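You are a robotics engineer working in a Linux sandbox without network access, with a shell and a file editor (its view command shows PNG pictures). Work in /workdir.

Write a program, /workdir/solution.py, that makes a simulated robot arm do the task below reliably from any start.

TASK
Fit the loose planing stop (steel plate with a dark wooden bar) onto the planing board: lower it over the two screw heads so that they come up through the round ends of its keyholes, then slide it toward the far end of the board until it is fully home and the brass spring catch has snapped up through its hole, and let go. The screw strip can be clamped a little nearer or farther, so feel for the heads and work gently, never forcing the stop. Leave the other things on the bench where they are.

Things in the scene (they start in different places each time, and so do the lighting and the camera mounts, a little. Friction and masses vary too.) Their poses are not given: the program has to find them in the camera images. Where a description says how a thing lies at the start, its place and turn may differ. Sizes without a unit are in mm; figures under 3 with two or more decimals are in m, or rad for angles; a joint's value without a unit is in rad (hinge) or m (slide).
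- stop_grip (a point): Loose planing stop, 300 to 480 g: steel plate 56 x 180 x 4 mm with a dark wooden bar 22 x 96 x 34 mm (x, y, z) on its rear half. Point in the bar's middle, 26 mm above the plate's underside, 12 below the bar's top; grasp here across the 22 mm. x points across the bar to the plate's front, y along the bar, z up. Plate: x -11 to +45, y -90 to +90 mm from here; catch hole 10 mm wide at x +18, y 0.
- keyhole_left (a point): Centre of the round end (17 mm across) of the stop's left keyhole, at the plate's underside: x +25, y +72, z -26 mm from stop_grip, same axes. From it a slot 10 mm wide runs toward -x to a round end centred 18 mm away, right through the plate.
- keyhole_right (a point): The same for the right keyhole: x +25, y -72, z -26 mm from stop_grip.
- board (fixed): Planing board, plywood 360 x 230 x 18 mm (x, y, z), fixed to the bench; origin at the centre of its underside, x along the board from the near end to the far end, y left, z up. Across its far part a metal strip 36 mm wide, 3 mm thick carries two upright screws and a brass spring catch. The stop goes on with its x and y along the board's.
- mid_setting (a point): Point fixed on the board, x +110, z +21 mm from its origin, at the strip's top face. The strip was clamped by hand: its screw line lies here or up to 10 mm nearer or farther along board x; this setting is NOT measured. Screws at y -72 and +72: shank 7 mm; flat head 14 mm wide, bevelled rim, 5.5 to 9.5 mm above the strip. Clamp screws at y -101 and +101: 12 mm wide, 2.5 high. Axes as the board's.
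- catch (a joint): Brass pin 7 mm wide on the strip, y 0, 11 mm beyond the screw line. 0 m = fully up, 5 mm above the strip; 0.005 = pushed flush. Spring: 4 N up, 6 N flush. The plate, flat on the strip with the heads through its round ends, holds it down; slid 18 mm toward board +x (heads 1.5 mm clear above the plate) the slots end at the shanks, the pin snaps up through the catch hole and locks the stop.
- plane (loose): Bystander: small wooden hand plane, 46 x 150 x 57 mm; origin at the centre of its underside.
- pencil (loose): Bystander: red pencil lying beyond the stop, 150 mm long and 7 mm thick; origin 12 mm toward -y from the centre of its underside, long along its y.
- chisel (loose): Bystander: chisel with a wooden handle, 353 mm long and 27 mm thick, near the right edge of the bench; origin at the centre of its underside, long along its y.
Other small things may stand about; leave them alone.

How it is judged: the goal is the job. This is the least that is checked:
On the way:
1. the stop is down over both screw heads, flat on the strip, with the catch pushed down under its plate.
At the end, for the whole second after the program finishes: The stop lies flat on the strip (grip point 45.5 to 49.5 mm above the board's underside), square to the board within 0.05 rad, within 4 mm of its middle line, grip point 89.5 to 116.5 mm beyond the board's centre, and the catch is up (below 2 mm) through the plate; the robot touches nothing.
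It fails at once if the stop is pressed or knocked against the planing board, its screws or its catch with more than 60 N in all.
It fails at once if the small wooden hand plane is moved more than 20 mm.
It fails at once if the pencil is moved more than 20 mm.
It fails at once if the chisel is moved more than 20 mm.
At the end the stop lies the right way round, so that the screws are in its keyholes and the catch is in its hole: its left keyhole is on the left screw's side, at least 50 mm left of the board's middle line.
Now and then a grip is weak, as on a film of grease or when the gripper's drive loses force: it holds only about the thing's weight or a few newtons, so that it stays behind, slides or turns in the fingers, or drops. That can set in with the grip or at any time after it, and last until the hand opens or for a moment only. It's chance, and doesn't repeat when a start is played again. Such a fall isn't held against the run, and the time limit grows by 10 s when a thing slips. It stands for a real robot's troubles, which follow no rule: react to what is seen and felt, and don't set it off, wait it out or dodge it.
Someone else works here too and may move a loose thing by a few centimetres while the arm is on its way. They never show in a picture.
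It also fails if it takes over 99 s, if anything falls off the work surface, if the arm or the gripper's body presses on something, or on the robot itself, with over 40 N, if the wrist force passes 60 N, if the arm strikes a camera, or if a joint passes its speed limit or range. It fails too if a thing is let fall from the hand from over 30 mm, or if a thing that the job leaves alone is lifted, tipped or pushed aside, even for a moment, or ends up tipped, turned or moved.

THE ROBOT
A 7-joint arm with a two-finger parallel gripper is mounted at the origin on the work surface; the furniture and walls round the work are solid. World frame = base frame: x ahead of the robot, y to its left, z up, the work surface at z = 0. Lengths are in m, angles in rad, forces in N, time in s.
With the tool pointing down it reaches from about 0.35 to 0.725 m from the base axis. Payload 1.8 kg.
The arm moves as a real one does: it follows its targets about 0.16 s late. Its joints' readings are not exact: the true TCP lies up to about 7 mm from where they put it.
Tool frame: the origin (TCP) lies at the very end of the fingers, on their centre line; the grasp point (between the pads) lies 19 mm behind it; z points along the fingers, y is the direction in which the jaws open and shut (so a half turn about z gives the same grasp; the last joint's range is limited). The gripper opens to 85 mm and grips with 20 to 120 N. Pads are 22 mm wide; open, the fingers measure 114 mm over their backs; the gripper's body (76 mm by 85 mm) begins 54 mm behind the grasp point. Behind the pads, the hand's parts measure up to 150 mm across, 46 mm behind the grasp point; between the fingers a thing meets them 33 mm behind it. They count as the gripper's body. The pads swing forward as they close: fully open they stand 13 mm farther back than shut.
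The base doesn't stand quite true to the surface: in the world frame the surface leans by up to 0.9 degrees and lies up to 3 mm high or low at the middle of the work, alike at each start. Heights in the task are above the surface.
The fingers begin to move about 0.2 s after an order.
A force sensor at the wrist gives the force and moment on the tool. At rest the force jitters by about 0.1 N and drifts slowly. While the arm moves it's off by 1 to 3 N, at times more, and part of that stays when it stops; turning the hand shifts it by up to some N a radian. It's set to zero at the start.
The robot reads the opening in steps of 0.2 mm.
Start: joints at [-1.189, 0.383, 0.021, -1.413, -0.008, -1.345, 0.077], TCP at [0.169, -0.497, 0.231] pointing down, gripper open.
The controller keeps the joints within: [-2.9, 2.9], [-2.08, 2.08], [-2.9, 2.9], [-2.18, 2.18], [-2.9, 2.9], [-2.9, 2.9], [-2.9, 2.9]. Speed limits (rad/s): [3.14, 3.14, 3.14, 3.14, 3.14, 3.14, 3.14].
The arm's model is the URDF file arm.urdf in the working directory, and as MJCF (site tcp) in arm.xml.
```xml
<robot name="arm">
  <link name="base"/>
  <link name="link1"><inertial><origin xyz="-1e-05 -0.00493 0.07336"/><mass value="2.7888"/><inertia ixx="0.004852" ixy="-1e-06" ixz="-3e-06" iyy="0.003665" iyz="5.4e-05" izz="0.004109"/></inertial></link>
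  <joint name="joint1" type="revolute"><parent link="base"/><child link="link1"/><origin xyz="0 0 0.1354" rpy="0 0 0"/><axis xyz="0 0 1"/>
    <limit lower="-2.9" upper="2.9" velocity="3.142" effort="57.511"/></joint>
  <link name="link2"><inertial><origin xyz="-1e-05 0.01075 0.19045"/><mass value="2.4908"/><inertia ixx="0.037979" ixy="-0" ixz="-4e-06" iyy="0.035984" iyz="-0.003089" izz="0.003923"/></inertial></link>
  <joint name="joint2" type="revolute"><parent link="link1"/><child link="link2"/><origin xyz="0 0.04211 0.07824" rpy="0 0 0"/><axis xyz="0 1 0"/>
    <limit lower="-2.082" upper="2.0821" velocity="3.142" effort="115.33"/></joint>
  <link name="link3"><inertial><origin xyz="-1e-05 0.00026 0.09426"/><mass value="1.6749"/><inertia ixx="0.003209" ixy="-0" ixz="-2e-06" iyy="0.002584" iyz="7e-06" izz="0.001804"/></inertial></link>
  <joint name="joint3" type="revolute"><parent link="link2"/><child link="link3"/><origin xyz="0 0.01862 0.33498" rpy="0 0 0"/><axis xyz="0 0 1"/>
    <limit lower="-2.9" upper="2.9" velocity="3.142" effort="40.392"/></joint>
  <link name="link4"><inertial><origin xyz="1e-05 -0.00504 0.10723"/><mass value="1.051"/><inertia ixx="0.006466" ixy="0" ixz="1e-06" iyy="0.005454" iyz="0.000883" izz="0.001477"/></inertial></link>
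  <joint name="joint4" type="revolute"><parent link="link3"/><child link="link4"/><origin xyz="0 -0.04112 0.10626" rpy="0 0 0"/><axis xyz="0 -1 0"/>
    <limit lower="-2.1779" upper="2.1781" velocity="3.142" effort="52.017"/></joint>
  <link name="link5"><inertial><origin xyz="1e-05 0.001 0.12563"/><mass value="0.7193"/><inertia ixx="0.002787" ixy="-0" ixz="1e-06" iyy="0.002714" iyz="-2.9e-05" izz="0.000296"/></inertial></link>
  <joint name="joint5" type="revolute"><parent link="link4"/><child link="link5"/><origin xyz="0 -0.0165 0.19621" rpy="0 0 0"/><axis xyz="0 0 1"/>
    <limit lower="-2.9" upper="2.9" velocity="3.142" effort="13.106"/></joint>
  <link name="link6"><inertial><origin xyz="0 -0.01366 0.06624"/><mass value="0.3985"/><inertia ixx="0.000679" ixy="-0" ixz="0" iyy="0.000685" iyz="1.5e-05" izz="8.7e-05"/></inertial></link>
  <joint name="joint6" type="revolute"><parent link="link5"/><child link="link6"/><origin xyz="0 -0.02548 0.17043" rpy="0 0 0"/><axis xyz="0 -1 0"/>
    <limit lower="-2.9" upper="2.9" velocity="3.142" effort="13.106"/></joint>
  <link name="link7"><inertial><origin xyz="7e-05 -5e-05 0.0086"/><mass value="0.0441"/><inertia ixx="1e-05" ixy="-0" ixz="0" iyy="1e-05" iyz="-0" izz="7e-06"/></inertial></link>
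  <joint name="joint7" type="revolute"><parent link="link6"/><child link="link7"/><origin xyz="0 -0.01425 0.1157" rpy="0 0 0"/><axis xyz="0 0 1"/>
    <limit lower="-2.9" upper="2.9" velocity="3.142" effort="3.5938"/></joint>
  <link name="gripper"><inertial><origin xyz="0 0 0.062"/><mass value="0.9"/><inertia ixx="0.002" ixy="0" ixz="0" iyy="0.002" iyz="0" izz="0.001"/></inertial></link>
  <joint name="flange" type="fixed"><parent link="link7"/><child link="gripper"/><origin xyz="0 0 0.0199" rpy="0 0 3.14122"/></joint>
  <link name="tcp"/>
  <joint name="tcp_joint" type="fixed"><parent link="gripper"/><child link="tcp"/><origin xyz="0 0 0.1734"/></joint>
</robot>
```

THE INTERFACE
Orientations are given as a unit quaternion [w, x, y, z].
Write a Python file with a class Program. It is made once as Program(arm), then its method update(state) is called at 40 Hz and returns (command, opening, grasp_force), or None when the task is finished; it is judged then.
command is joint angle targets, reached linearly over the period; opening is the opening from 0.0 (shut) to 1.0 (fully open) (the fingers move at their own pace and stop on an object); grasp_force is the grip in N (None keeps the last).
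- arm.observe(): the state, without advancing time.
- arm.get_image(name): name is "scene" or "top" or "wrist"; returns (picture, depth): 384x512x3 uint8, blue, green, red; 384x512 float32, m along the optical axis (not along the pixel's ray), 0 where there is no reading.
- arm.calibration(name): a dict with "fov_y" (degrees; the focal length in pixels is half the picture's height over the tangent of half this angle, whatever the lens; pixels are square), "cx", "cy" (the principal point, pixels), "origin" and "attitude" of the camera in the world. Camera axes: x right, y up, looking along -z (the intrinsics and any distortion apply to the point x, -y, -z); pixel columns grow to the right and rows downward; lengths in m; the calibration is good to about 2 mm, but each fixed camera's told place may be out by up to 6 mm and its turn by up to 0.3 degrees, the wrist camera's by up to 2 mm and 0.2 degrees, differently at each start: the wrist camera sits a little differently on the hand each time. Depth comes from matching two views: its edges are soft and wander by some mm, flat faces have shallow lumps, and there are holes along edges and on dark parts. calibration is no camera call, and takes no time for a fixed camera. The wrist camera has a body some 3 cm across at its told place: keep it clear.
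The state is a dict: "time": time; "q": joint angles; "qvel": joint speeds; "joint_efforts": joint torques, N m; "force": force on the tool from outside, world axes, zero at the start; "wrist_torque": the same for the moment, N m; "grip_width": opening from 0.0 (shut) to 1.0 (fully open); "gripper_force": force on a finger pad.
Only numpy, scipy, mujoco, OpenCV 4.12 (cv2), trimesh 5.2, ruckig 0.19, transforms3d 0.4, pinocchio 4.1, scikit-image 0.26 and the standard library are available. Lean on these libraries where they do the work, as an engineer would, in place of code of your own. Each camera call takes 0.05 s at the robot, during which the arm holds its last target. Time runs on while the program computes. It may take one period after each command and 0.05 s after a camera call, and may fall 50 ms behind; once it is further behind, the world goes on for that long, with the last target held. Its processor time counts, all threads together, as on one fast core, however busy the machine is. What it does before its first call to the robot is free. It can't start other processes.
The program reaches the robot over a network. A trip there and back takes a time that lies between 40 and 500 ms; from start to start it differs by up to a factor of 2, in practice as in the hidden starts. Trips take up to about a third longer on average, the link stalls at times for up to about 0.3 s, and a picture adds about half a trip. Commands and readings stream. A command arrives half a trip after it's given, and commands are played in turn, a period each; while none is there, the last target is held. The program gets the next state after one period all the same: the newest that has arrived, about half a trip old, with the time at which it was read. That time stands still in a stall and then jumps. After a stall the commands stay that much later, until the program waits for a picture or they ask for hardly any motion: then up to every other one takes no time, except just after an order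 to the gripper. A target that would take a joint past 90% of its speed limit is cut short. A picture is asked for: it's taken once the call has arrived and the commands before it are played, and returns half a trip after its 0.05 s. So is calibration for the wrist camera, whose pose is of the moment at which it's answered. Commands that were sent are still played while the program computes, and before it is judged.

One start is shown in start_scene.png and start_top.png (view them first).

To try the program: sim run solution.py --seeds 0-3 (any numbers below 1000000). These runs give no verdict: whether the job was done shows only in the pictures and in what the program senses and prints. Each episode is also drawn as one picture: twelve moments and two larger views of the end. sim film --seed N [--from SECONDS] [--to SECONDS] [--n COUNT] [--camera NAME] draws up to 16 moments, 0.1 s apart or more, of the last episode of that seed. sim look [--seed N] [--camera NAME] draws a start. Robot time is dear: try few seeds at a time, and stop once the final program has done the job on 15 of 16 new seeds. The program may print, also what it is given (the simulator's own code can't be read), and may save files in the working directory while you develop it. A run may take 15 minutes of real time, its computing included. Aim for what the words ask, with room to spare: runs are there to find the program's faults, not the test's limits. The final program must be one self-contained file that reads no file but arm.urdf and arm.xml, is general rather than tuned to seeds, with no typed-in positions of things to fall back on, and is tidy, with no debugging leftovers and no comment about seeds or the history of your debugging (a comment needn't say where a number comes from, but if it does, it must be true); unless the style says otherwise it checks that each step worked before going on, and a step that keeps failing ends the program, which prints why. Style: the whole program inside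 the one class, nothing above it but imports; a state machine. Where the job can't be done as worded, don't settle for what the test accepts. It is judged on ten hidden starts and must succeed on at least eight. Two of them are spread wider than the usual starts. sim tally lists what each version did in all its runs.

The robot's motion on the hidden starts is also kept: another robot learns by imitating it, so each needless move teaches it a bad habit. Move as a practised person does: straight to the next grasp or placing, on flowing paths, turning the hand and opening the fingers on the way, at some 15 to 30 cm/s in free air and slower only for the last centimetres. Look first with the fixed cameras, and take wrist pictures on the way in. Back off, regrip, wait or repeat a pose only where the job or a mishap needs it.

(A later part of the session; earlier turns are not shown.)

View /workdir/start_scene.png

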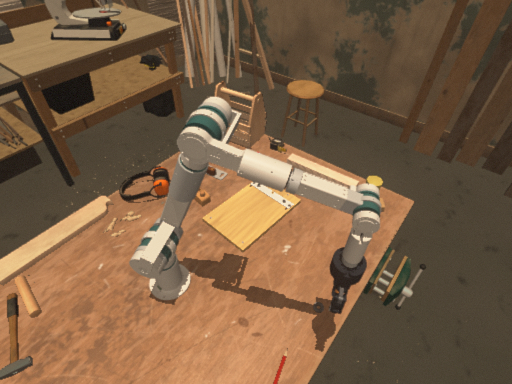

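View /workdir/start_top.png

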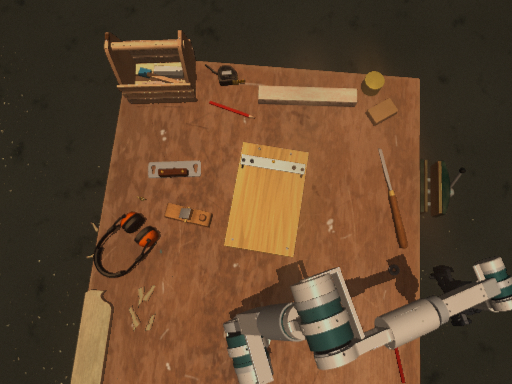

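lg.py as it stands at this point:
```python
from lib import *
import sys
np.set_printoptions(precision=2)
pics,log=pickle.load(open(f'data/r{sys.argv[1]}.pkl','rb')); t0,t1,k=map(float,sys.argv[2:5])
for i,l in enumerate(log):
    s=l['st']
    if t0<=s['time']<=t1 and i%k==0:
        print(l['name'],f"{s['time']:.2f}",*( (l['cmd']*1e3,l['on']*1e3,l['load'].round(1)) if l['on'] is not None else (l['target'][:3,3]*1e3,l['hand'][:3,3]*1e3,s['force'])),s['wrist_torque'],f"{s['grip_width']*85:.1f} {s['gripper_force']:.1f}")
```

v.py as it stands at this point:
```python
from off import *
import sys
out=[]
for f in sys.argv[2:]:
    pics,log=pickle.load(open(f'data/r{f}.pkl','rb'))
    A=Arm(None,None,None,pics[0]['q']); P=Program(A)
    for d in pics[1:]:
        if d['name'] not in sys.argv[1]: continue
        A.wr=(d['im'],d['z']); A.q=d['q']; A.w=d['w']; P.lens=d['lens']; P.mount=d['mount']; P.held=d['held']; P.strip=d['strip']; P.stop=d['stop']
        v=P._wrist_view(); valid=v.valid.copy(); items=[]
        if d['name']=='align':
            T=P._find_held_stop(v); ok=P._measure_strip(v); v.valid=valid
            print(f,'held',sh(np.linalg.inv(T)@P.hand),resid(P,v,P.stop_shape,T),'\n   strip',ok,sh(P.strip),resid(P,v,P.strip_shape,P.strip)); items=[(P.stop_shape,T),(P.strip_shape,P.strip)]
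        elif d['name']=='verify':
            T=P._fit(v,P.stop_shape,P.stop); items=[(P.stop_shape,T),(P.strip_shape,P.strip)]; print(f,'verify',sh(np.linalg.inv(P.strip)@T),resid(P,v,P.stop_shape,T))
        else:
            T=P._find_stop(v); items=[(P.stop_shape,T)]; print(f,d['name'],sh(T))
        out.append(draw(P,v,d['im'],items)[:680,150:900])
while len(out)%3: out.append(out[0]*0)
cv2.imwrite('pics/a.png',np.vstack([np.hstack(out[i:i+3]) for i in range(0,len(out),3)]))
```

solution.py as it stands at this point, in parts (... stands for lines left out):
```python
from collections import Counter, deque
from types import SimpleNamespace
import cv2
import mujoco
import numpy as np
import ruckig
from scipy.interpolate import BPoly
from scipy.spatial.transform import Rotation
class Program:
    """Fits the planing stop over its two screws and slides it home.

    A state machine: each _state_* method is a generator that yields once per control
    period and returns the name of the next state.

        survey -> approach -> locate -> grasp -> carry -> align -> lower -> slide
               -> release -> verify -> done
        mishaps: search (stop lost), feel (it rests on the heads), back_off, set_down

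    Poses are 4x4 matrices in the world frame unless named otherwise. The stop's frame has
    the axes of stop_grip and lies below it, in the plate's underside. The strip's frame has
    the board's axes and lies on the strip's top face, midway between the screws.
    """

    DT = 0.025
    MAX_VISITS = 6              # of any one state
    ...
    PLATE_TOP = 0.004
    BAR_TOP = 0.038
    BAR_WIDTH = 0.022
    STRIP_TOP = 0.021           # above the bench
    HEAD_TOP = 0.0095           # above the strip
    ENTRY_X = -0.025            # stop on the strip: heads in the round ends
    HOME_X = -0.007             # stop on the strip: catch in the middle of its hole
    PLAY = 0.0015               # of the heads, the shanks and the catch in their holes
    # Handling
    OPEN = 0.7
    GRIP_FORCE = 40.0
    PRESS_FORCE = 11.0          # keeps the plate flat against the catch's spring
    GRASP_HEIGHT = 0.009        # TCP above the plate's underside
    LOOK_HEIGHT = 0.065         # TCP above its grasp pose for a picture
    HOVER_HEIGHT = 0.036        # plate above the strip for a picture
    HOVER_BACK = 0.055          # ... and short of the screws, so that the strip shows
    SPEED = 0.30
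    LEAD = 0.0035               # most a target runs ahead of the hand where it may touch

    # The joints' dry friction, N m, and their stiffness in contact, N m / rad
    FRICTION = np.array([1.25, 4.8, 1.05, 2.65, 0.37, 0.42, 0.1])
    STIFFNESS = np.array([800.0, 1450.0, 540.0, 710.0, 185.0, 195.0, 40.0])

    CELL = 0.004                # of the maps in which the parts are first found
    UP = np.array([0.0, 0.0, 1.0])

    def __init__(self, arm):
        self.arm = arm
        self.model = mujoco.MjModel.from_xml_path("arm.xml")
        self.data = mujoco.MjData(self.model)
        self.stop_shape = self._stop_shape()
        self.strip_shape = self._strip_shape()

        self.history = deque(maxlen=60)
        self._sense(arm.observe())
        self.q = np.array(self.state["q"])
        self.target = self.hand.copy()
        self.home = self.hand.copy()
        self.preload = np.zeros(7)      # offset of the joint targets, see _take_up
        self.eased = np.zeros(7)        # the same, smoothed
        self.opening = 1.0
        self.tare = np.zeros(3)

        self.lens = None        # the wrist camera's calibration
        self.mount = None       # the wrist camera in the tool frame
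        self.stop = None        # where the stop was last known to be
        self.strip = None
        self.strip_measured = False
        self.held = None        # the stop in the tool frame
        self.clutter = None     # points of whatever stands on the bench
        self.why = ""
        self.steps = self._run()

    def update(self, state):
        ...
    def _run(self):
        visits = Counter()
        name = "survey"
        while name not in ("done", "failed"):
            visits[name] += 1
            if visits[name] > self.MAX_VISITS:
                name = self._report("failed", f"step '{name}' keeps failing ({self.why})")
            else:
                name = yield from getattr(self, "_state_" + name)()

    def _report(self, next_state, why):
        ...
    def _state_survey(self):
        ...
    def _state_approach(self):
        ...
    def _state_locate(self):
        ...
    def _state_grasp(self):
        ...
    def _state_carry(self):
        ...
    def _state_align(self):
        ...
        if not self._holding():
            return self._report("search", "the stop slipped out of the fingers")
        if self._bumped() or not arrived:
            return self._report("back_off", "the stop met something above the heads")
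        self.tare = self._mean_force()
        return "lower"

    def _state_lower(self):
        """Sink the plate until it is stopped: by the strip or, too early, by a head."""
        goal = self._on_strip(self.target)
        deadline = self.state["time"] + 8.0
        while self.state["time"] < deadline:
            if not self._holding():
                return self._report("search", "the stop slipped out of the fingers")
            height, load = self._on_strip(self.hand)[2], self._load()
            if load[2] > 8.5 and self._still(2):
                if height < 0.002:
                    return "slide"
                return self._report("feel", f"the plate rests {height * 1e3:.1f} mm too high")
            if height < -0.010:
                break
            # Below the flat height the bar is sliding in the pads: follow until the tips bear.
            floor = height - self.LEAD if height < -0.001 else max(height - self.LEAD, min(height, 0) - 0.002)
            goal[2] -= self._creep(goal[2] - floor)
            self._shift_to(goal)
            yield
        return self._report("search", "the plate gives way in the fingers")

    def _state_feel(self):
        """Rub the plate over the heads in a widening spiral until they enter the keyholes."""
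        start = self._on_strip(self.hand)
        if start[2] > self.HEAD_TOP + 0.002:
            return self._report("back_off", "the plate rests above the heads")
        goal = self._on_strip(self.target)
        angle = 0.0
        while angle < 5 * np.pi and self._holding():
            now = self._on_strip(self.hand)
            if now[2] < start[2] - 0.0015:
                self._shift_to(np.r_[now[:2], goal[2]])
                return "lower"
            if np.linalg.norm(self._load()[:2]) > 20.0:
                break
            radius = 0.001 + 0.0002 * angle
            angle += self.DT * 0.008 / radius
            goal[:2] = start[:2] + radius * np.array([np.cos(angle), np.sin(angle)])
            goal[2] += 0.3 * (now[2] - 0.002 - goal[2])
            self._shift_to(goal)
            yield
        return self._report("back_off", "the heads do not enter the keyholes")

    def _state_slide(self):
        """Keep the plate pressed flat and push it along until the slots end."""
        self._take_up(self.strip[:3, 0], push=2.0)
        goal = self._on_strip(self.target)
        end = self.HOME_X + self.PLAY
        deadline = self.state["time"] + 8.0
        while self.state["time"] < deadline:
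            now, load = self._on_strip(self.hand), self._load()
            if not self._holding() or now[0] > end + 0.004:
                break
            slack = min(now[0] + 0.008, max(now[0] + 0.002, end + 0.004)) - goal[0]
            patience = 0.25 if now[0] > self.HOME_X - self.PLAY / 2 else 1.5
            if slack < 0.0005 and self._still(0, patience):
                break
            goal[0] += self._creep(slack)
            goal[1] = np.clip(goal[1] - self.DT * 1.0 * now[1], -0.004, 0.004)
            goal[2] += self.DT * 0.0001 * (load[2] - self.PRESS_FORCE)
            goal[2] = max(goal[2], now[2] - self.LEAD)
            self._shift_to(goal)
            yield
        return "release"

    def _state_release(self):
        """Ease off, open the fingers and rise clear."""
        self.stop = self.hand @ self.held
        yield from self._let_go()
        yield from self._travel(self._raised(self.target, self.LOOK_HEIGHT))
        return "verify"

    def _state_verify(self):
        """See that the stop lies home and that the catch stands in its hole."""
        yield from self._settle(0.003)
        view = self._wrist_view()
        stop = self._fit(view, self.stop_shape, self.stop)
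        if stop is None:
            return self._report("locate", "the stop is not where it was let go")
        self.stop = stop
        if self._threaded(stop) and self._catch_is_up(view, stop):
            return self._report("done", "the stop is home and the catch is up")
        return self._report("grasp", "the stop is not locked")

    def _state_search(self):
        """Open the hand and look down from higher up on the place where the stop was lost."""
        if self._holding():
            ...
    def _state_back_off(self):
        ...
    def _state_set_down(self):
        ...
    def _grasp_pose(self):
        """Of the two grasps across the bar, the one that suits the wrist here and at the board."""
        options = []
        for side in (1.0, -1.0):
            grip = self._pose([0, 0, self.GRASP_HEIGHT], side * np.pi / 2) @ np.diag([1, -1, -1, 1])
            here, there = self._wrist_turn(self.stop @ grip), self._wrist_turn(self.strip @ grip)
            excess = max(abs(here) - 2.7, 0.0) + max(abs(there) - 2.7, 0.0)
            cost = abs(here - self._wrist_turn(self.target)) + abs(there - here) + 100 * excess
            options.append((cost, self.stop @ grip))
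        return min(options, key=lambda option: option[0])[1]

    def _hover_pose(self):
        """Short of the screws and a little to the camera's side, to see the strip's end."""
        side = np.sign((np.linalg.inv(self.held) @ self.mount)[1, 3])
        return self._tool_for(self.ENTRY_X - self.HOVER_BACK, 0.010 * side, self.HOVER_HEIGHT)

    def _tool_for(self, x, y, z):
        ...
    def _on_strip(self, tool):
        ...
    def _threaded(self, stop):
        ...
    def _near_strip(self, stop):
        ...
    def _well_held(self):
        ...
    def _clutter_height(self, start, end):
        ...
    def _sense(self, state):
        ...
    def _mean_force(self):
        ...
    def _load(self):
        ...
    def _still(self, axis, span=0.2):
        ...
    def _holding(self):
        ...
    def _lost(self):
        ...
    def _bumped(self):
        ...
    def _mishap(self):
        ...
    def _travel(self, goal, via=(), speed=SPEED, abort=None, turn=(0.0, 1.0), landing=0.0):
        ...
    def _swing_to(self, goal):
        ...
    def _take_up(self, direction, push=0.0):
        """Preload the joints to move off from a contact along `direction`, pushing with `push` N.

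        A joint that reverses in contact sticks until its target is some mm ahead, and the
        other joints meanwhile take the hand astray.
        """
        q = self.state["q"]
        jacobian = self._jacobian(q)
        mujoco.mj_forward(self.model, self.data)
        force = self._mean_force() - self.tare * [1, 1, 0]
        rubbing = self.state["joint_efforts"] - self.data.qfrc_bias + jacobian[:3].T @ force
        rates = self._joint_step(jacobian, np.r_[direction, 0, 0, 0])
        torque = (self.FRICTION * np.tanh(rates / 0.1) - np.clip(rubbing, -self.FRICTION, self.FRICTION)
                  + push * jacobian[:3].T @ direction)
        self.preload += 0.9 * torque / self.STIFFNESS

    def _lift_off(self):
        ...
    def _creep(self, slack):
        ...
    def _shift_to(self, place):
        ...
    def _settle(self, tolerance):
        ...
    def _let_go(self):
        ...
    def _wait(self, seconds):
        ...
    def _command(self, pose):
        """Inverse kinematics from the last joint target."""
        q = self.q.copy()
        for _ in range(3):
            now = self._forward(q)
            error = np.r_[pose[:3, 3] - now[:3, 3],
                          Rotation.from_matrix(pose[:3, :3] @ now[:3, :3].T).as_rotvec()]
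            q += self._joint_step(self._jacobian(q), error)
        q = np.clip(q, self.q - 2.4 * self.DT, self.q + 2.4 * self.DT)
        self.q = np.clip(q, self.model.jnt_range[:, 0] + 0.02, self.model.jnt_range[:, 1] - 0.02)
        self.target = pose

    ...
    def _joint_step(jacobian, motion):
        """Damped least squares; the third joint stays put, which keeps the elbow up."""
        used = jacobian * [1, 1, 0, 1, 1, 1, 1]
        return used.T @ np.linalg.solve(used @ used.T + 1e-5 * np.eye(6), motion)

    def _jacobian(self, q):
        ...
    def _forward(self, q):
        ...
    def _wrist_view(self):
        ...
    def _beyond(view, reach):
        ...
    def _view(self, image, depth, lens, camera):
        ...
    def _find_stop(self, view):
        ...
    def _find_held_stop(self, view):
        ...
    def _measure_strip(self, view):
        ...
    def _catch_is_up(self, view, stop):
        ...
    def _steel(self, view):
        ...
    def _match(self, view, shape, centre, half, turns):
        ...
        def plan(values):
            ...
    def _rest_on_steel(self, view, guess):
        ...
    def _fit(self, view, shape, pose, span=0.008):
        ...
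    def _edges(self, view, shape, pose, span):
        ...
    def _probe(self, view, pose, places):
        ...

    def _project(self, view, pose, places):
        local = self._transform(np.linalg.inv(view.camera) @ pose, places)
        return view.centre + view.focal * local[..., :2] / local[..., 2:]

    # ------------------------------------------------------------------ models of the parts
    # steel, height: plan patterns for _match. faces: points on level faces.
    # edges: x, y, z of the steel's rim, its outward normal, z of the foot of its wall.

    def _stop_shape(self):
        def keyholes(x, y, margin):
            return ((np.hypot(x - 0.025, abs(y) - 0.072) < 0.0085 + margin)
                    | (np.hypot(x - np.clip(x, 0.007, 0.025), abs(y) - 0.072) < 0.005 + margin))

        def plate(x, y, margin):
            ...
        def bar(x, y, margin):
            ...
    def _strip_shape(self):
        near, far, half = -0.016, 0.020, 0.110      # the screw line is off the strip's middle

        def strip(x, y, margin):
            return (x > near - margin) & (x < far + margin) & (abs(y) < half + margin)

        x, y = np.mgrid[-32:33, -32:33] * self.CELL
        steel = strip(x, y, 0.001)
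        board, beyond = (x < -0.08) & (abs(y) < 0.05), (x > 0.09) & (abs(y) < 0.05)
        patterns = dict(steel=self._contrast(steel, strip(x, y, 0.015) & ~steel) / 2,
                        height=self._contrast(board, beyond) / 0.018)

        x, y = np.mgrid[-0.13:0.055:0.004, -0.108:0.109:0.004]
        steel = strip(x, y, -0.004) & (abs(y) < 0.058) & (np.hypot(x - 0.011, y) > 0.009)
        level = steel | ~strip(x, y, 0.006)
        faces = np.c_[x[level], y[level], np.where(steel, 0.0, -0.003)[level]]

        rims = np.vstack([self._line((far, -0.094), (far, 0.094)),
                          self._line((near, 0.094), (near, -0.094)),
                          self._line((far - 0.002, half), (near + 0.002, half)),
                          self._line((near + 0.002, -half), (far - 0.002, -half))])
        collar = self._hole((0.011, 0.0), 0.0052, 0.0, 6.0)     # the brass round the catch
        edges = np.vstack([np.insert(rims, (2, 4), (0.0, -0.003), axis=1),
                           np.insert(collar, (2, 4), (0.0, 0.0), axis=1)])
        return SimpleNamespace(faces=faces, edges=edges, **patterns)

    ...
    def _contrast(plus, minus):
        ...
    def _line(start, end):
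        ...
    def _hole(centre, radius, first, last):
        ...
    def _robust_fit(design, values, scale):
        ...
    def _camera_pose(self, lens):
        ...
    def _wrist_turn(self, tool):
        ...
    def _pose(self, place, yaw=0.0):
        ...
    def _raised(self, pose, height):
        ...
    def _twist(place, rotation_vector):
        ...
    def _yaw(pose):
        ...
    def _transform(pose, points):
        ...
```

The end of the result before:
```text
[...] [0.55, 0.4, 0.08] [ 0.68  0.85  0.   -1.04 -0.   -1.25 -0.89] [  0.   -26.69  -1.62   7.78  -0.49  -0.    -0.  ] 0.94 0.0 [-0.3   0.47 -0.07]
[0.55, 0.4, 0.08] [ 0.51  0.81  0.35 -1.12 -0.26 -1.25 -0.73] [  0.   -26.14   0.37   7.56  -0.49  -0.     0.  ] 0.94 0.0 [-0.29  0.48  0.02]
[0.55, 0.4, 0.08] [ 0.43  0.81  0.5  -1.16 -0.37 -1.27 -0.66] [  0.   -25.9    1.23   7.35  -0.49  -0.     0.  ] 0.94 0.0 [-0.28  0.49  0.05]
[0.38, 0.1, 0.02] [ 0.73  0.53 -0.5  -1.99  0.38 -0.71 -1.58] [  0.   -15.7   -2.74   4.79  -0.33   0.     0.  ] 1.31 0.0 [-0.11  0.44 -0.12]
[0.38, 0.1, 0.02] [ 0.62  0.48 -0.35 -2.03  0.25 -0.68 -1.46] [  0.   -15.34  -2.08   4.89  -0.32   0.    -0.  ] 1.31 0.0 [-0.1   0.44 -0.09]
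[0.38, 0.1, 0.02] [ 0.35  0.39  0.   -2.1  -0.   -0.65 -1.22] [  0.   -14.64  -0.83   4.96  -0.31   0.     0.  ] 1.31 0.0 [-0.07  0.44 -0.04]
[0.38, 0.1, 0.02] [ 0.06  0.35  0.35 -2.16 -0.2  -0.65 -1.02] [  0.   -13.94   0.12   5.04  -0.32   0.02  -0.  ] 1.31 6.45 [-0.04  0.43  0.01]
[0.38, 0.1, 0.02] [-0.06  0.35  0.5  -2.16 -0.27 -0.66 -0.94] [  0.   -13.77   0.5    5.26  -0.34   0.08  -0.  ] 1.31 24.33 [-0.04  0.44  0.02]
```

```bash
cd /workdir; cat > ed.py <<'E'
s=open('solution.py').read()
def rep(a,b,n=1):
    global s
    assert s.count(a)==n,(a,s.count(a)); s=s.replace(a,b)
def between(a,b,new):
    global s
    i=s.index(a); j=s.index(b,i); s=s[:i]+new+s[j:]
def save(): open('solution.py','w').write(s)
E
python - <<'E'
exec(open('ed.py').read())
rep('''    CELL = 0.004 ''','''    BASE_PLAY = 0.0034          # rad; the first joint's gear, which gravity does not load
    ELBOW_LEAN = -0.4           # rad; lets gravity hold the third joint's gear out of its play

    CELL = 0.004 ''')
rep('''40.0])

    BASE''','''40.0])
    BASE''')
rep('HOVER_BACK = 0.055','HOVER_BACK = 0.060')
rep('0.010 * side','0.006 * side')
rep('''        self.preload += 0.9 * torque / self.STIFFNESS
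''','''        self.preload += 0.9 * torque / self.STIFFNESS
        self.preload[0] += self.BASE_PLAY * np.clip(torque[0] / (2 * self.FRICTION[0]), -1, 1)
''')
rep('''        """Inverse kinematics from the last joint target."""
        q = self.q.copy()
''','''        """Inverse kinematics from the last joint target; the elbow leans over as the hand travels."""
        q = self.q.copy()
        q[2] += (self.ELBOW_LEAN - q[2]) * 4.0 * np.linalg.norm(pose[:3, 3] - self.target[:3, 3])
''')
rep('the third joint stays put, which keeps the elbow up.','the third joint is the spare one and stays put.')
rep('2.7, 0.0) + max(abs(there) - 2.7','2.5, 0.0) + max(abs(there) - 2.5')
rep('np.insert(rims, (2, 4), (0.0, -0.003), axis=1)','np.insert(rims, (2, 4), (0.0, -0.0015), axis=1)')
rep('z of the foot of its wall.','z down to which its wall shows as steel.')
between('''    def _state_lower''','''    def _state_feel''','''    def _state_lower(self):
        """Sink the plate until it is stopped: by the strip or, too early, by a head."""
        goal = self._on_strip(self.target)
        began = self.state["time"]
        while self.state["time"] < began + 10.0:
            if not self._holding():
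                return self._report("search", "the stop slipped out of the fingers")
            now = self._on_strip(self.hand)
            height = now[2]
            if self._load()[2] > 8.5 and self._still(2):
                if height < 0.002:
                    return "slide"
                return self._report("feel", f"the plate rests {height * 1e3:.1f} mm too high")
            if height < -0.010:
                break
            floor = height - self.LEAD
            if height > -0.001:     # any lower, the bar is sliding in the pads: follow until the tips bear
                floor = max(floor, min(height, 0.0) - 0.002)
            astray = np.linalg.norm(now[:2] - goal[:2]) > 0.0012
            if astray and height > self.HEAD_TOP + 0.001 and self.state["time"] < began + 2.0:
                floor = max(floor, self.HEAD_TOP + 0.001)
            goal[2] -= self._creep(goal[2] - floor)
            self._shift_to(goal)
            yield
        return self._report("search", "the plate gives way in the fingers")

''')
between('''    def _state_slide''','''    def _state_release''','''    def _state_slide(self):
        """Keep the plate pressed flat and push it along until the slots end."""
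        self._take_up(self.strip[:3, 0], push=2.0)
        goal = self._on_strip(self.target)
        # The arm gives way sideways and so tends to push straight out from its base: aim against that.
        outward = self.strip[:3, :3].T @ self.hand[:3, 3]
        aim = -0.001 * np.tanh(np.arctan2(outward[1], outward[0]) / 0.2)
        end = self.HOME_X + self.PLAY
        deadline = self.state["time"] + 8.0
        while self.state["time"] < deadline:
            now, load = self._on_strip(self.hand), self._load()
            if not self._holding() or now[0] > end + 0.004:
                break
            slack = min(now[0] + 0.008, max(now[0] + 0.002, end + 0.003)) - goal[0]
            if slack < 0.0005 and self._still(0, 0.25):
                if now[0] > self.HOME_X - self.PLAY / 2:
                    break
                if self._still(0, 1.0):
                    if self.visits["ease"] >= 2:
                        break
                    return self._report("ease", "the stop sticks short of home")
            goal[0] += self._creep(slack)
            goal[1] = np.clip(goal[1] + 0.15 * aim - self.DT * 1.2 * now[1], -0.004, 0.004)
            aim *= 0.85
            goal[2] += self.DT * 0.0001 * (load[2] - self.PRESS_FORCE)
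            goal[2] = max(goal[2], now[2] - self.LEAD)
            self._shift_to(goal)
            yield
        return "release"

    def _state_ease(self):
        """Stop pushing, so that a shank caught at the mouth of its slot can find the middle."""
        x, y, z = self._on_strip(self.hand)
        self.preload = np.zeros(7)
        yield from self._travel(self._tool_for(x - 0.001, np.clip(-y, -0.002, 0.002), z - 0.001), speed=0.03)
        yield from self._settle(0.0)
        return "slide"

''')
rep('''        visits = Counter()
        name''','''        name''')
rep('''            visits[name] += 1
            if visits[name]''','''            self.visits[name] += 1
            if self.visits[name]''')
rep('''        self.why = ""
''','''        self.visits = Counter()
        self.why = ""
''')
rep("feel (it rests on the heads), back_off, set_down","feel (it rests on the heads), ease (it sticks),\n                 back_off, set_down")
rep("yield from self._settle(0.0)\n        return \"slide\"","yield from self._wait(0.9)\n        return \"slide\"")
save()
E
cat solution.py wrap.txt > dbg.py; sim run dbg.py --seeds 1,3,4,5
```

```text
seed 1: ran (31.14 s, 0.38 s of it while the program computed)
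  peaks (forces smoothed over 0.04 s; joint_speed as a share of its limit): {'wrist_N': 22.58, 'joint_speed': 0.35}
  printed:
       [survey 0.0-0.6] 
       [approach 0.6-4.6] 
       [locate 4.6-5.3] 
       [grasp 5.3-7.1] 
       [carry 7.1-9.3] 
       [align 9.3-11.8] on [-24.6  -0.1  15.6] load [0. 0. 0.] held [ 0.7 -0.   9.1]
       [lower 11.8-14.7] on [-24.3  -0.5   0.1] load [-0.6  1.9  9.7]
    16.9 s: the stop sticks short of home -> ease
       [slide 14.7-16.9] on [-19.6  -1.6   0.6] load [-11.5   4.1  17.4]
       [ease 16.9-18.3] 
    18.9 s: the stop sticks short of home -> ease
       [slide 18.3-18.9] on [-19.9  -1.2   0.2] load [-3.8  1.8 17.6]
       [ease 18.9-20.3] 
       [slide 20.3-21.0] on [-19.6  -1.1   0.2] load [-5.3  2.4 19.2]
       [release 21.0-22.4] 
    23.1 s: the stop is not locked -> grasp
       [verify 22.4-23.1] [-13.9  -0.2   0.6] yaw -0.002
       [grasp 23.1-25.7] 
       [lower 25.7-26.1] on [-13.3  -0.    0.8] load [0.3 0.8 8.6]
       [slide 26.1-27.6] on [-5.4 -0.2  0.9] load [-6.8  3.4 16.3]
       [release 27.6-28.9] 
    29.7 s: the stop is home and the catch is up -> done
       [verify 28.9-29.7] [-6.3  0.2  0.6] yaw -0.001
    saved 576_-106
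seed 3: ran (31.65 s, 0.23 s of it while the program computed)
  peaks (forces smoothed over 0.04 s; joint_speed as a share of its limit): {'wrist_N': 21.05, 'joint_speed': 0.33}; upsets: ['stop was moved 25 mm at 3.3 s']
  printed:
       [survey 0.0-0.6] 
       [approach 0.6-4.1] 
       [locate 4.1-4.8] 
       [grasp 4.8-6.7] 
       [carry 6.7-9.0] 
       [align 9.0-11.6] on [-25.3  -1.7  15.4] load [0. 0. 0.] held [-0.8 -0.1  8.8]
       [lower 11.6-14.6] on [-24.2  -0.5   0.3] load [0.7 1.5 8.9]
    16.8 s: the stop sticks short of home -> ease
       [slide 14.6-16.8] on [-20.6  -1.2   0.8] load [-10.9   5.6  17.7]
       [ease 16.8-18.2] 
    18.9 s: the stop sticks short of home -> ease
       [slide 18.2-18.9] on [-20.9  -0.9   0.3] load [-1.9  1.2 14.6]
       [ease 18.9-20.2] 
       [slide 20.2-20.9] on [-20.8  -0.9   0.3] load [-2.   1.7 15.9]
       [release 20.9-22.3] 
    23.1 s: the stop is not locked -> grasp
       [verify 22.3-23.1] [-18.3  -0.4   0.2] yaw -0.000
       [grasp 23.1-25.8] 
       [lower 25.8-26.2] on [-18.5  -0.4   0.7] load [-1.4  1.1  8.7]
       [slide 26.2-28.0] on [-7.2 -0.2  0.8] load [-10.7   4.6  16.7]
       [release 28.0-29.3] 
    30.1 s: the stop is home and the catch is up -> done
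       [verify 29.3-30.1] [-5.8  1.7  0.2] yaw -0.001
    saved 596_-259
seed 4: ran (18.8 s, 0.28 s of it while the program computed)
  peaks (forces smoothed over 0.04 s; joint_speed as a share of its limit): {'wrist_N': 15.73, 'joint_speed': 0.27}
  printed:
       [survey 0.0-0.4] 
       [approach 0.4-3.8] 
       [locate 3.8-4.5] 
       [grasp 4.5-6.2] 
       [carry 6.2-8.3] 
       [align 8.3-10.9] on [-24.1   0.7  14.7] load [0. 0. 0.] held [-0.5 -0.5  9.4]
       [lower 10.9-13.4] on [-24.2  -0.1  -0.1] load [-0.8  1.7  9.2]
       [slide 13.4-15.6] on [-5.5  0.6  0.1] load [-9.3  2.6 15.5]
       [release 15.6-16.8] 
    17.4 s: the stop is home and the catch is up -> done
       [verify 16.8-17.4] [-5.7  0.3  0.4] yaw 0.002
    saved 576_-277
seed 5: ran (21.15 s, 0.28 s of it while the program computed)
  peaks (forces smoothed over 0.04 s; joint_speed as a share of its limit): {'wrist_N': 16.16, 'joint_speed': 0.28}
  printed:
       [survey 0.0-0.6] 
       [approach 0.6-4.3] 
       [locate 4.3-5.1] 
       [grasp 5.1-6.8] 
       [carry 6.8-9.5] 
       [align 9.5-12.1] on [-24.8  -0.   15.7] load [0. 0. 0.] held [-1.2 -1.8  8.6]
       [lower 12.1-15.0] on [-24.1   0.1   0.1] load [-0.4  1.2  8.9]
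       [slide 15.0-17.6] on [-5.8  0.9  0.2] load [-10.    2.9  14.9]
       [release 17.6-18.9] 
    19.7 s: the stop is home and the catch is up -> done
       [verify 18.9-19.7] [-5.8  0.8  0.2] yaw -0.001
    saved 658_-215
seed 1 drawn, picture: /workdir/pics/film_13_1.png
seed 3 drawn, picture: /workdir/pics/film_13_3.png
seed 4 drawn, picture: /workdir/pics/film_13_4.png
seed 5 drawn, picture: /workdir/pics/film_13_5.png
4 run
```

```bash
cd /workdir; sim film --seed 3 --from 13.5 --to 21.5 --n 9 --camera wrist; python lg.py 596_-259 14.2 22 6; python lg.py 576_-277 13 16 6;python lg.py 658_-215 14.6 18 6; python v.py align 576_-106 596_-259 576_-277 658_-215
```

```text
picture: /workdir/pics/part_0_3.png
lower 14.22 [-25.     0.    -1.35] [-23.9    0.03   1.81] [0.3 1.4 4.4] [ 0.18 -0.14  0.04] 21.2 44.3
lower 14.37 [-25.   -0.   -1.8] [-24.13  -0.5    0.94] [0.8 1.1 5. ] [ 0.17 -0.18  0.03] 21.2 44.4
lower 14.52 [-25.     0.    -1.95] [-24.18  -0.56   0.33] [0.7 1.2 6.4] [ 0.27 -0.19  0.05] 21.2 44.7
slide 14.67 [-24.3    0.31  -1.99] [-24.18  -0.55   0.29] [0.7 1.6 9.4] [ 0.3  -0.23  0.06] 21.2 45.0
slide 14.82 [-22.2    0.85  -2.  ] [-24.19  -0.55   0.27] [ 0.5  1.8 10.8] [ 0.36 -0.23  0.08] 21.2 45.2
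slide 14.95 [-20.1    1.11  -1.99] [-24.19  -0.56   0.26] [ 0.4  2.1 11.3] [ 0.39 -0.21  0.07] 21.2 45.2
slide 15.10 [-18.     1.28  -1.98] [-24.18  -0.57   0.25] [ 0.1  2.1 13. ] [ 0.46 -0.1   0.06] 21.2 45.5
slide 15.27 [-16.33   1.45  -1.95] [-23.27  -1.18   0.32] [-1.7  1.1 12.3] [0.42 0.22 0.05] 21.2 45.3
slide 15.40 [-14.77   1.71  -1.94] [-21.94  -1.48   0.33] [-1.7  1.5 12.1] [0.53 0.42 0.02] 21.2 45.4
slide 15.56 [-13.72   1.96  -1.91] [-21.17  -1.3    0.38] [-4.3  2.5 13.5] [ 0.65  0.71 -0.01] 21.2 45.6
slide 15.71 [-13.16   2.2   -1.85] [-20.89  -1.28   0.49] [-6.5  3.8 15.4] [ 0.83  1.09 -0.  ] 21.2 45.8
slide 15.86 [-12.88   2.42  -1.78] [-20.72  -1.28   0.61] [-8.5  4.6 16.5] [ 0.98  1.42 -0.03] 21.2 45.9
slide 16.01 [-12.7    2.65  -1.68] [-20.61  -1.25   0.69] [-9.9  5.1 17.6] [ 1.07  1.64 -0.04] 21.2 46.0
slide 16.14 [-12.6    2.88  -1.58] [-20.56  -1.26   0.73] [-10.8   5.4  17.9] [ 1.13  1.74 -0.04] 21.2 46.1
slide 16.29 [-12.56   3.1   -1.48] [-20.55  -1.25   0.76] [-11.1   5.6  18.2] [ 1.14  1.79 -0.02] 21.2 46.1
slide 16.46 [-12.55   3.33  -1.37] [-20.54  -1.26   0.77] [-11.3   5.6  18. ] [ 1.13  1.8  -0.03] 21.2 46.1
slide 16.62 [-12.54   3.55  -1.27] [-20.54  -1.23   0.76] [-11.2   5.6  17.8] [ 1.13  1.79 -0.03] 21.2 46.1
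slide 16.76 [-12.54   3.77  -1.16] [-20.53  -1.24   0.77] [-11.    5.5  17.7] [ 1.12  1.78 -0.05] 21.2 46.1
ease 16.91 [-13.71   3.48  -1.03] [-20.54  -1.23   0.76] [-11.    5.5  17.7] [ 1.12  1.77 -0.03] 21.2 46.1
ease 17.07 [-17.95   2.27  -0.6 ] [-20.53  -1.25   0.78] [-11.    5.5  17.8] [ 1.12  1.76 -0.03] 21.2 46.1
ease 17.21 [-21.4    1.29  -0.25] [-20.54  -1.23   0.77] [-10.9   5.5  17.5] [ 1.1   1.75 -0.04] 21.2 46.1
ease 17.37 [-21.55   1.25  -0.24] [-20.61  -1.24   0.63] [-9.2  5.  18.2] [ 1.    1.14 -0.01] 21.2 46.4
ease 17.52 [-21.55   1.25  -0.24] [-20.71  -1.18   0.39] [-4.7  2.5 17.8] [ 0.63  0.27 -0.01] 21.2 46.0
ease 17.66 [-21.55   1.25  -0.24] [-20.87  -0.99   0.27] [ 0.1  1.5 15.3] [ 0.47 -0.21  0.02] 21.2 45.8
ease 17.82 [-21.55   1.25  -0.24] [-20.92  -0.95   0.27] [ 1.4  1.5 14.8] [ 0.46 -0.31 -0.01] 21.2 45.8
ease 17.96 [-21.55   1.25  -0.24] [-20.93  -0.97   0.27] [ 1.4  1.4 14.8] [ 0.46 -0.32 -0.  ] 21.2 45.8
ease 18.11 [-21.55   1.25  -0.24] [-20.92  -0.95   0.26] [ 1.4  1.4 14.9] [ 0.47 -0.32  0.01] 21.2 45.8
slide 18.25 [-20.5    1.71  -0.21] [-20.93  -0.96   0.26] [ 1.5  1.5 14.9] [ 0.46 -0.31  0.  ] 21.2 45.8
slide 18.42 [-18.4    2.26  -0.15] [-20.93  -0.96   0.27] [ 1.4  1.4 14.9] [ 0.46 -0.32  0.01] 21.2 45.8
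slide 18.57 [-16.3    2.57  -0.09] [-20.94  -0.96   0.26] [ 1.5  1.5 14.9] [ 0.46 -0.3   0.02] 21.2 45.8
slide 18.72 [-14.23   2.8   -0.04] [-20.96  -0.95   0.3 ] [ 1.1  1.2 13.9] [ 0.38 -0.22 -0.  ] 21.2 45.5
ease 18.85 [-13.38   2.96  -0.01] [-20.93  -0.94   0.32] [-1.9  1.2 14.6] [ 0.54  0.21 -0.  ] 21.2 45.7
ease 19.01 [-15.94   2.35  -0.21] [-20.79  -0.96   0.48] [-5.4  3.3 17.8] [0.81 0.78 0.02] 21.2 46.1
ease 19.16 [-20.29   1.33  -0.55] [-20.6   -1.     0.62] [-8.2  4.2 19.5] [1.01 1.22 0.03] 21.2 46.4
ease 19.32 [-21.93   0.94  -0.68] [-20.53  -1.     0.67] [-9.   4.5 19.8] [1.02 1.28 0.05] 21.2 46.4
ease 19.46 [-21.93   0.94  -0.68] [-20.57  -0.99   0.55] [-7.3  3.8 19.7] [ 0.84  0.72 -0.03] 21.2 46.3
ease 19.61 [-21.93   0.94  -0.68] [-20.65  -0.93   0.28] [-1.6  2.4 16.8] [ 0.57 -0.02 -0.  ] 21.2 45.9
ease 19.77 [-21.93   0.94  -0.68] [-20.81  -0.84   0.26] [ 1.3  1.9 15.7] [ 0.47 -0.34  0.  ] 21.2 45.9
ease 19.91 [-21.93   0.94  -0.68] [-20.81  -0.86   0.26] [ 1.6  1.8 15.6] [ 0.5  -0.37  0.  ] 21.2 45.9
ease 20.06 [-21.93   0.94  -0.68] [-20.82  -0.84   0.25] [ 1.7  2.  15.7] [ 0.5  -0.36  0.01] 21.2 45.9
ease 20.21 [-21.93   0.94  -0.68] [-20.83  -0.87   0.25] [ 1.6  1.9 15.7] [ 0.5  -0.35  0.  ] 21.2 45.9
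slide 20.36 [-19.83   1.71  -0.6 ] [-20.81  -0.85   0.25] [ 1.6  2.  15.8] [ 0.51 -0.36  0.01] 21.2 45.9
slide 20.52 [-17.73   2.09  -0.53] [-20.82  -0.86   0.25] [ 1.6  1.9 15.8] [ 0.5  -0.36 -0.02] 21.2 45.9
slide 20.66 [-15.63   2.33  -0.46] [-20.82  -0.85   0.25] [ 1.6  2.  15.6] [ 0.5  -0.36 -0.01] 21.2 45.9
slide 20.81 [-13.73   2.52  -0.41] [-20.83  -0.86   0.3 ] [ 0.2  1.2 14.3] [ 0.52  0.02 -0.  ] 21.2 45.7
release 20.96 [-13.54   2.48  -0.35] [-20.77  -0.87   0.35] [-3.3  2.2 16.8] [ 0.74  0.49 -0.  ] 21.2 46.0
release 21.12 [-17.9    0.47   0.05] [-20.58  -0.9    0.51] [-7.   3.7 19.2] [0.97 1.03 0.03] 21.2 46.4
release 21.27 [-20.79  -0.87   0.31] [-20.37  -0.87   0.66] [-9.   5.  20.8] [ 1.11  1.38 -0.  ] 21.2 46.5
release 21.41 [-20.8   -0.87   0.31] [-20.36  -0.88   0.66] [-9.2  4.8 20.5] [ 1.1   1.31 -0.03] 21.2 46.5
release 21.56 [-20.81  -0.88   1.62] [-19.5   -2.75  -2.32] [0.3 1.2 4.2] [-0.06  0.03  0.  ] 41.8 0.0
release 21.71 [-20.9   -0.98  13.45] [-23.76  -5.23  -2.54] [0.2 0.5 4.5] [-0.02  0.02  0.01] 59.4 0.0
release 21.86 [-21.08  -1.17  36.09] [-22.66  -3.56  -1.15] [0.7 0.4 4.2] [0.   0.01 0.01] 59.6 0.0
lower 13.14 [-25.    -0.    -1.77] [-24.32   0.02   0.78] [-0.3  0.4  5.3] [ 0.12 -0.24  0.07] 21.2 44.8
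lower 13.29 [-25.    -0.    -1.94] [-24.33   0.09  -0.02] [-0.2  1.2  6.3] [ 0.18 -0.28  0.11] 21.2 44.9
slide 13.44 [-24.3    0.21  -2.01] [-24.22  -0.09  -0.06] [-0.8  1.7  9.6] [ 0.32 -0.19  0.09] 21.2 45.3
slide 13.59 [-22.2    0.57  -2.02] [-24.17  -0.17  -0.06] [-1.1  1.8 10.6] [ 0.33 -0.13  0.09] 21.2 45.4
slide 13.75 [-20.1    0.73  -2.01] [-24.11  -0.25  -0.1 ] [-1.3  1.8 12.4] [ 0.45 -0.07  0.1 ] 21.2 45.8
slide 13.89 [-18.     0.94  -2.  ] [-22.35  -1.27  -0.06] [-1.5  0.5 10.9] [0.37 0.01 0.07] 21.2 45.6
slide 14.05 [-15.9    1.21  -2.01] [-20.58  -1.39  -0.03] [-2.5  0.8 11.1] [0.51 0.26 0.03] 21.2 45.6
slide 14.19 [-13.8    1.44  -1.99] [-19.64  -0.94  -0.02] [-4.7  1.4 12.6] [0.71 0.57 0.03] 21.2 45.8
slide 14.34 [-11.7    1.5   -1.99] [-15.7   -0.26   0.01] [-1.7  0.3  9.6] [0.4  0.1  0.06] 21.2 45.5
slide 14.49 [-9.6   1.54 -2.  ] [-13.67  -0.21   0.03] [-1.7  0.2 10.6] [0.39 0.11 0.07] 21.2 45.5
slide 14.64 [-7.5   1.57 -2.01] [-11.59  -0.15   0.04] [-1.8  0.5 10.6] [0.37 0.11 0.07] 21.2 45.5
slide 14.79 [-5.4   1.58 -2.03] [-8.1  -0.07  0.09] [ 0.8 -0.1  8.5] [ 0.22 -0.16  0.05] 21.2 45.3
slide 14.94 [-3.46  1.59 -2.05] [-7.77 -0.07  0.04] [-1.7  0.5 10.5] [0.51 0.34 0.05] 21.2 45.6
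slide 15.09 [-2.75  1.6  -2.05] [-6.56  0.02  0.02] [-3.4  0.6 11.7] [0.68 0.67 0.03] 21.2 45.7
slide 15.24 [-2.57  1.58 -2.02] [-6.06  0.18  0.01] [-6.5  1.6 13.7] [0.9  0.94 0.02] 21.2 46.0
slide 15.39 [-2.52  1.5  -1.97] [-5.55  0.65  0.02] [-8.1  2.5 15. ] [0.99 1.12 0.03] 21.2 46.1
slide 15.54 [-2.5   1.38 -1.9 ] [-5.53  0.65  0.06] [-9.3  2.7 15.6] [1.04 1.2  0.03] 21.2 46.2
release 15.68 [-3.95  1.03 -0.97] [-5.53  0.64  0.07] [-9.3  2.7 15.6] [1.05 1.24 0.02] 21.2 46.2
release 15.83 [-5.54  0.64  0.05] [-5.52  0.66  0.07] [-9.6  2.7 15.6] [1.06 1.24 0.02] 21.2 46.2
release 15.99 [-5.54  0.64  0.06] [-3.1   0.71 -1.31] [-5.3  1.2  8.5] [ 0.03 -0.13  0.05] 27.0 0.0
lower 14.69 [-25.     0.    -1.73] [-24.11   0.77   1.1 ] [0.  0.5 5.1] [-0.03 -0.19  0.17] 21.4 42.7
lower 14.86 [-25.     0.    -1.93] [-24.11   0.72   0.3 ] [-0.2  0.8  6.1] [-0.03 -0.18  0.16] 21.4 43.0
lower 15.01 [-25.     0.    -1.98] [-24.06   0.07   0.09] [-0.4  1.1  8.5] [-0.05 -0.15  0.18] 21.4 43.3
slide 15.15 [-22.9    0.43  -2.  ] [-24.06   0.08   0.06] [-0.5  1.2 10. ] [-0.03 -0.17  0.17] 21.4 43.4
slide 15.26 [-20.8    0.58  -2.01] [-24.07   0.08   0.07] [-0.7  1.2 10.4] [-0.02 -0.18  0.16] 21.4 43.4
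slide 15.44 [-18.7    0.63  -2.02] [-24.07   0.09   0.04] [-0.6  1.4 11.3] [ 0.05 -0.14  0.15] 21.4 43.6
slide 15.59 [-16.64   0.71  -2.01] [-23.41  -0.49   0.07] [-2.3  0.9 11.2] [0.07 0.17 0.14] 21.4 43.6
slide 15.75 [-14.85   0.87  -2.02] [-21.65  -1.03   0.08] [-2.2 -0.1 10. ] [0.04 0.19 0.15] 21.4 43.5
slide 15.90 [-13.31   1.05  -2.02] [-20.46  -0.93   0.1 ] [-3.5  0.3 11.2] [0.2  0.58 0.12] 21.4 43.7
slide 16.05 [-11.9    1.15  -2.01] [-17.87  -0.02   0.11] [-4.4  0.9 11.8] [0.01 0.23 0.14] 21.4 43.5
slide 16.21 [-9.8   1.15 -2.01] [-15.51   0.01   0.12] [-2.5  0.5 10.6] [0.07 0.31 0.16] 21.4 43.5
slide 16.36 [-7.7   1.15 -2.02] [-13.83   0.07   0.13] [-2.3  0.4 10.5] [0.07 0.31 0.16] 21.4 43.5
slide 16.51 [-5.7   1.13 -2.03] [-12.45   0.11   0.12] [-2.1  0.4 10.5] [0.08 0.33 0.17] 21.4 43.5
slide 16.65 [-3.8   1.1  -2.05] [-8.69  0.19  0.2 ] [-0.5  0.3  8.9] [-0.04 -0.01  0.11] 21.4 43.4
slide 16.80 [-2.84  1.06 -2.07] [-8.66  0.22  0.12] [-1.7  0.5 10.3] [0.13 0.55 0.12] 21.4 43.6
slide 16.95 [-2.59  1.02 -2.07] [-7.38  0.26  0.11] [-3.2  0.8 11.5] [0.24 0.71 0.11] 21.4 43.7
slide 17.10 [-2.52  0.97 -2.05] [-6.56  0.38  0.12] [-5.9  1.5 12.7] [0.35 0.99 0.11] 21.4 43.9
slide 17.25 [-2.51  0.89 -2.01] [-6.28  0.45  0.18] [-8.7  2.3 14.5] [0.55 1.39 0.1 ] 21.4 44.1
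slide 17.40 [-2.5   0.77 -1.95] [-5.85  0.85  0.19] [-9.7  2.8 15.1] [0.55 1.49 0.08] 21.4 44.1
slide 17.54 [-2.5   0.62 -1.89] [-5.84  0.87  0.2 ] [-10.   3.  15.] [0.6  1.53 0.12] 21.4 44.2
release 17.69 [-3.49  0.68 -1.25] [-5.84  0.87  0.2 ] [-10.3   2.9  14.8] [0.58 1.56 0.11] 21.4 44.2
release 17.85 [-5.8   0.88  0.19] [-5.84  0.86  0.21] [-10.2   3.1  14.8] [0.61 1.55 0.11] 21.4 44.1
576_-106 held [ 0.66 -0.02  9.08] [3.1343 0.0003 1.5727] +x -0.07(45) -x -0.10(15) +y -0.19(21) rms 0.24 n 125 
   strip True [ 576.32 -106.52   25.77] [-0.0036  0.0077  0.2532] +x -0.46(66) -x -0.63(59) +y -0.12(17) rms 0.23 n 162
596_-259 held [-0.83 -0.07  8.78] [ 3.1409 -0.0001  1.5732] +x 0.01(49) -x 0.05(15) +y 0.07(21) rms 0.29 n 129 
   strip True [ 596.91 -259.05   25.7 ] [-0.0083  0.0076  0.0338] +x -0.24(69) -x -0.28(65) +y -0.00(17) rms 0.27 n 171
576_-277 held [-0.52 -0.54  9.4 ] [ 3.1398 -0.0011  1.5744] +x -0.05(48) -x 0.07(15) +y -0.01(21) rms 0.16 n 128 
   strip True [ 576.93 -277.5    24.79] [-0.0092  0.0055 -0.2695] +x -0.36(69) -x -0.44(61) +y -0.07(17) rms 0.21 n 167
658_-215 held [-1.23 -1.85  8.58] [-3.1415  0.0011  1.5739] +x -0.05(43) -x 0.32(15) +y 0.03(21) rms 0.25 n 123 
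   strip True [ 658.87 -215.24   24.06] [-0.0067  0.005  -0.146 ] +x -0.32(68) -x -0.44(62) +y -0.02(17) rms 0.20 n 167
```

View /workdir/pics/part_0_3.png

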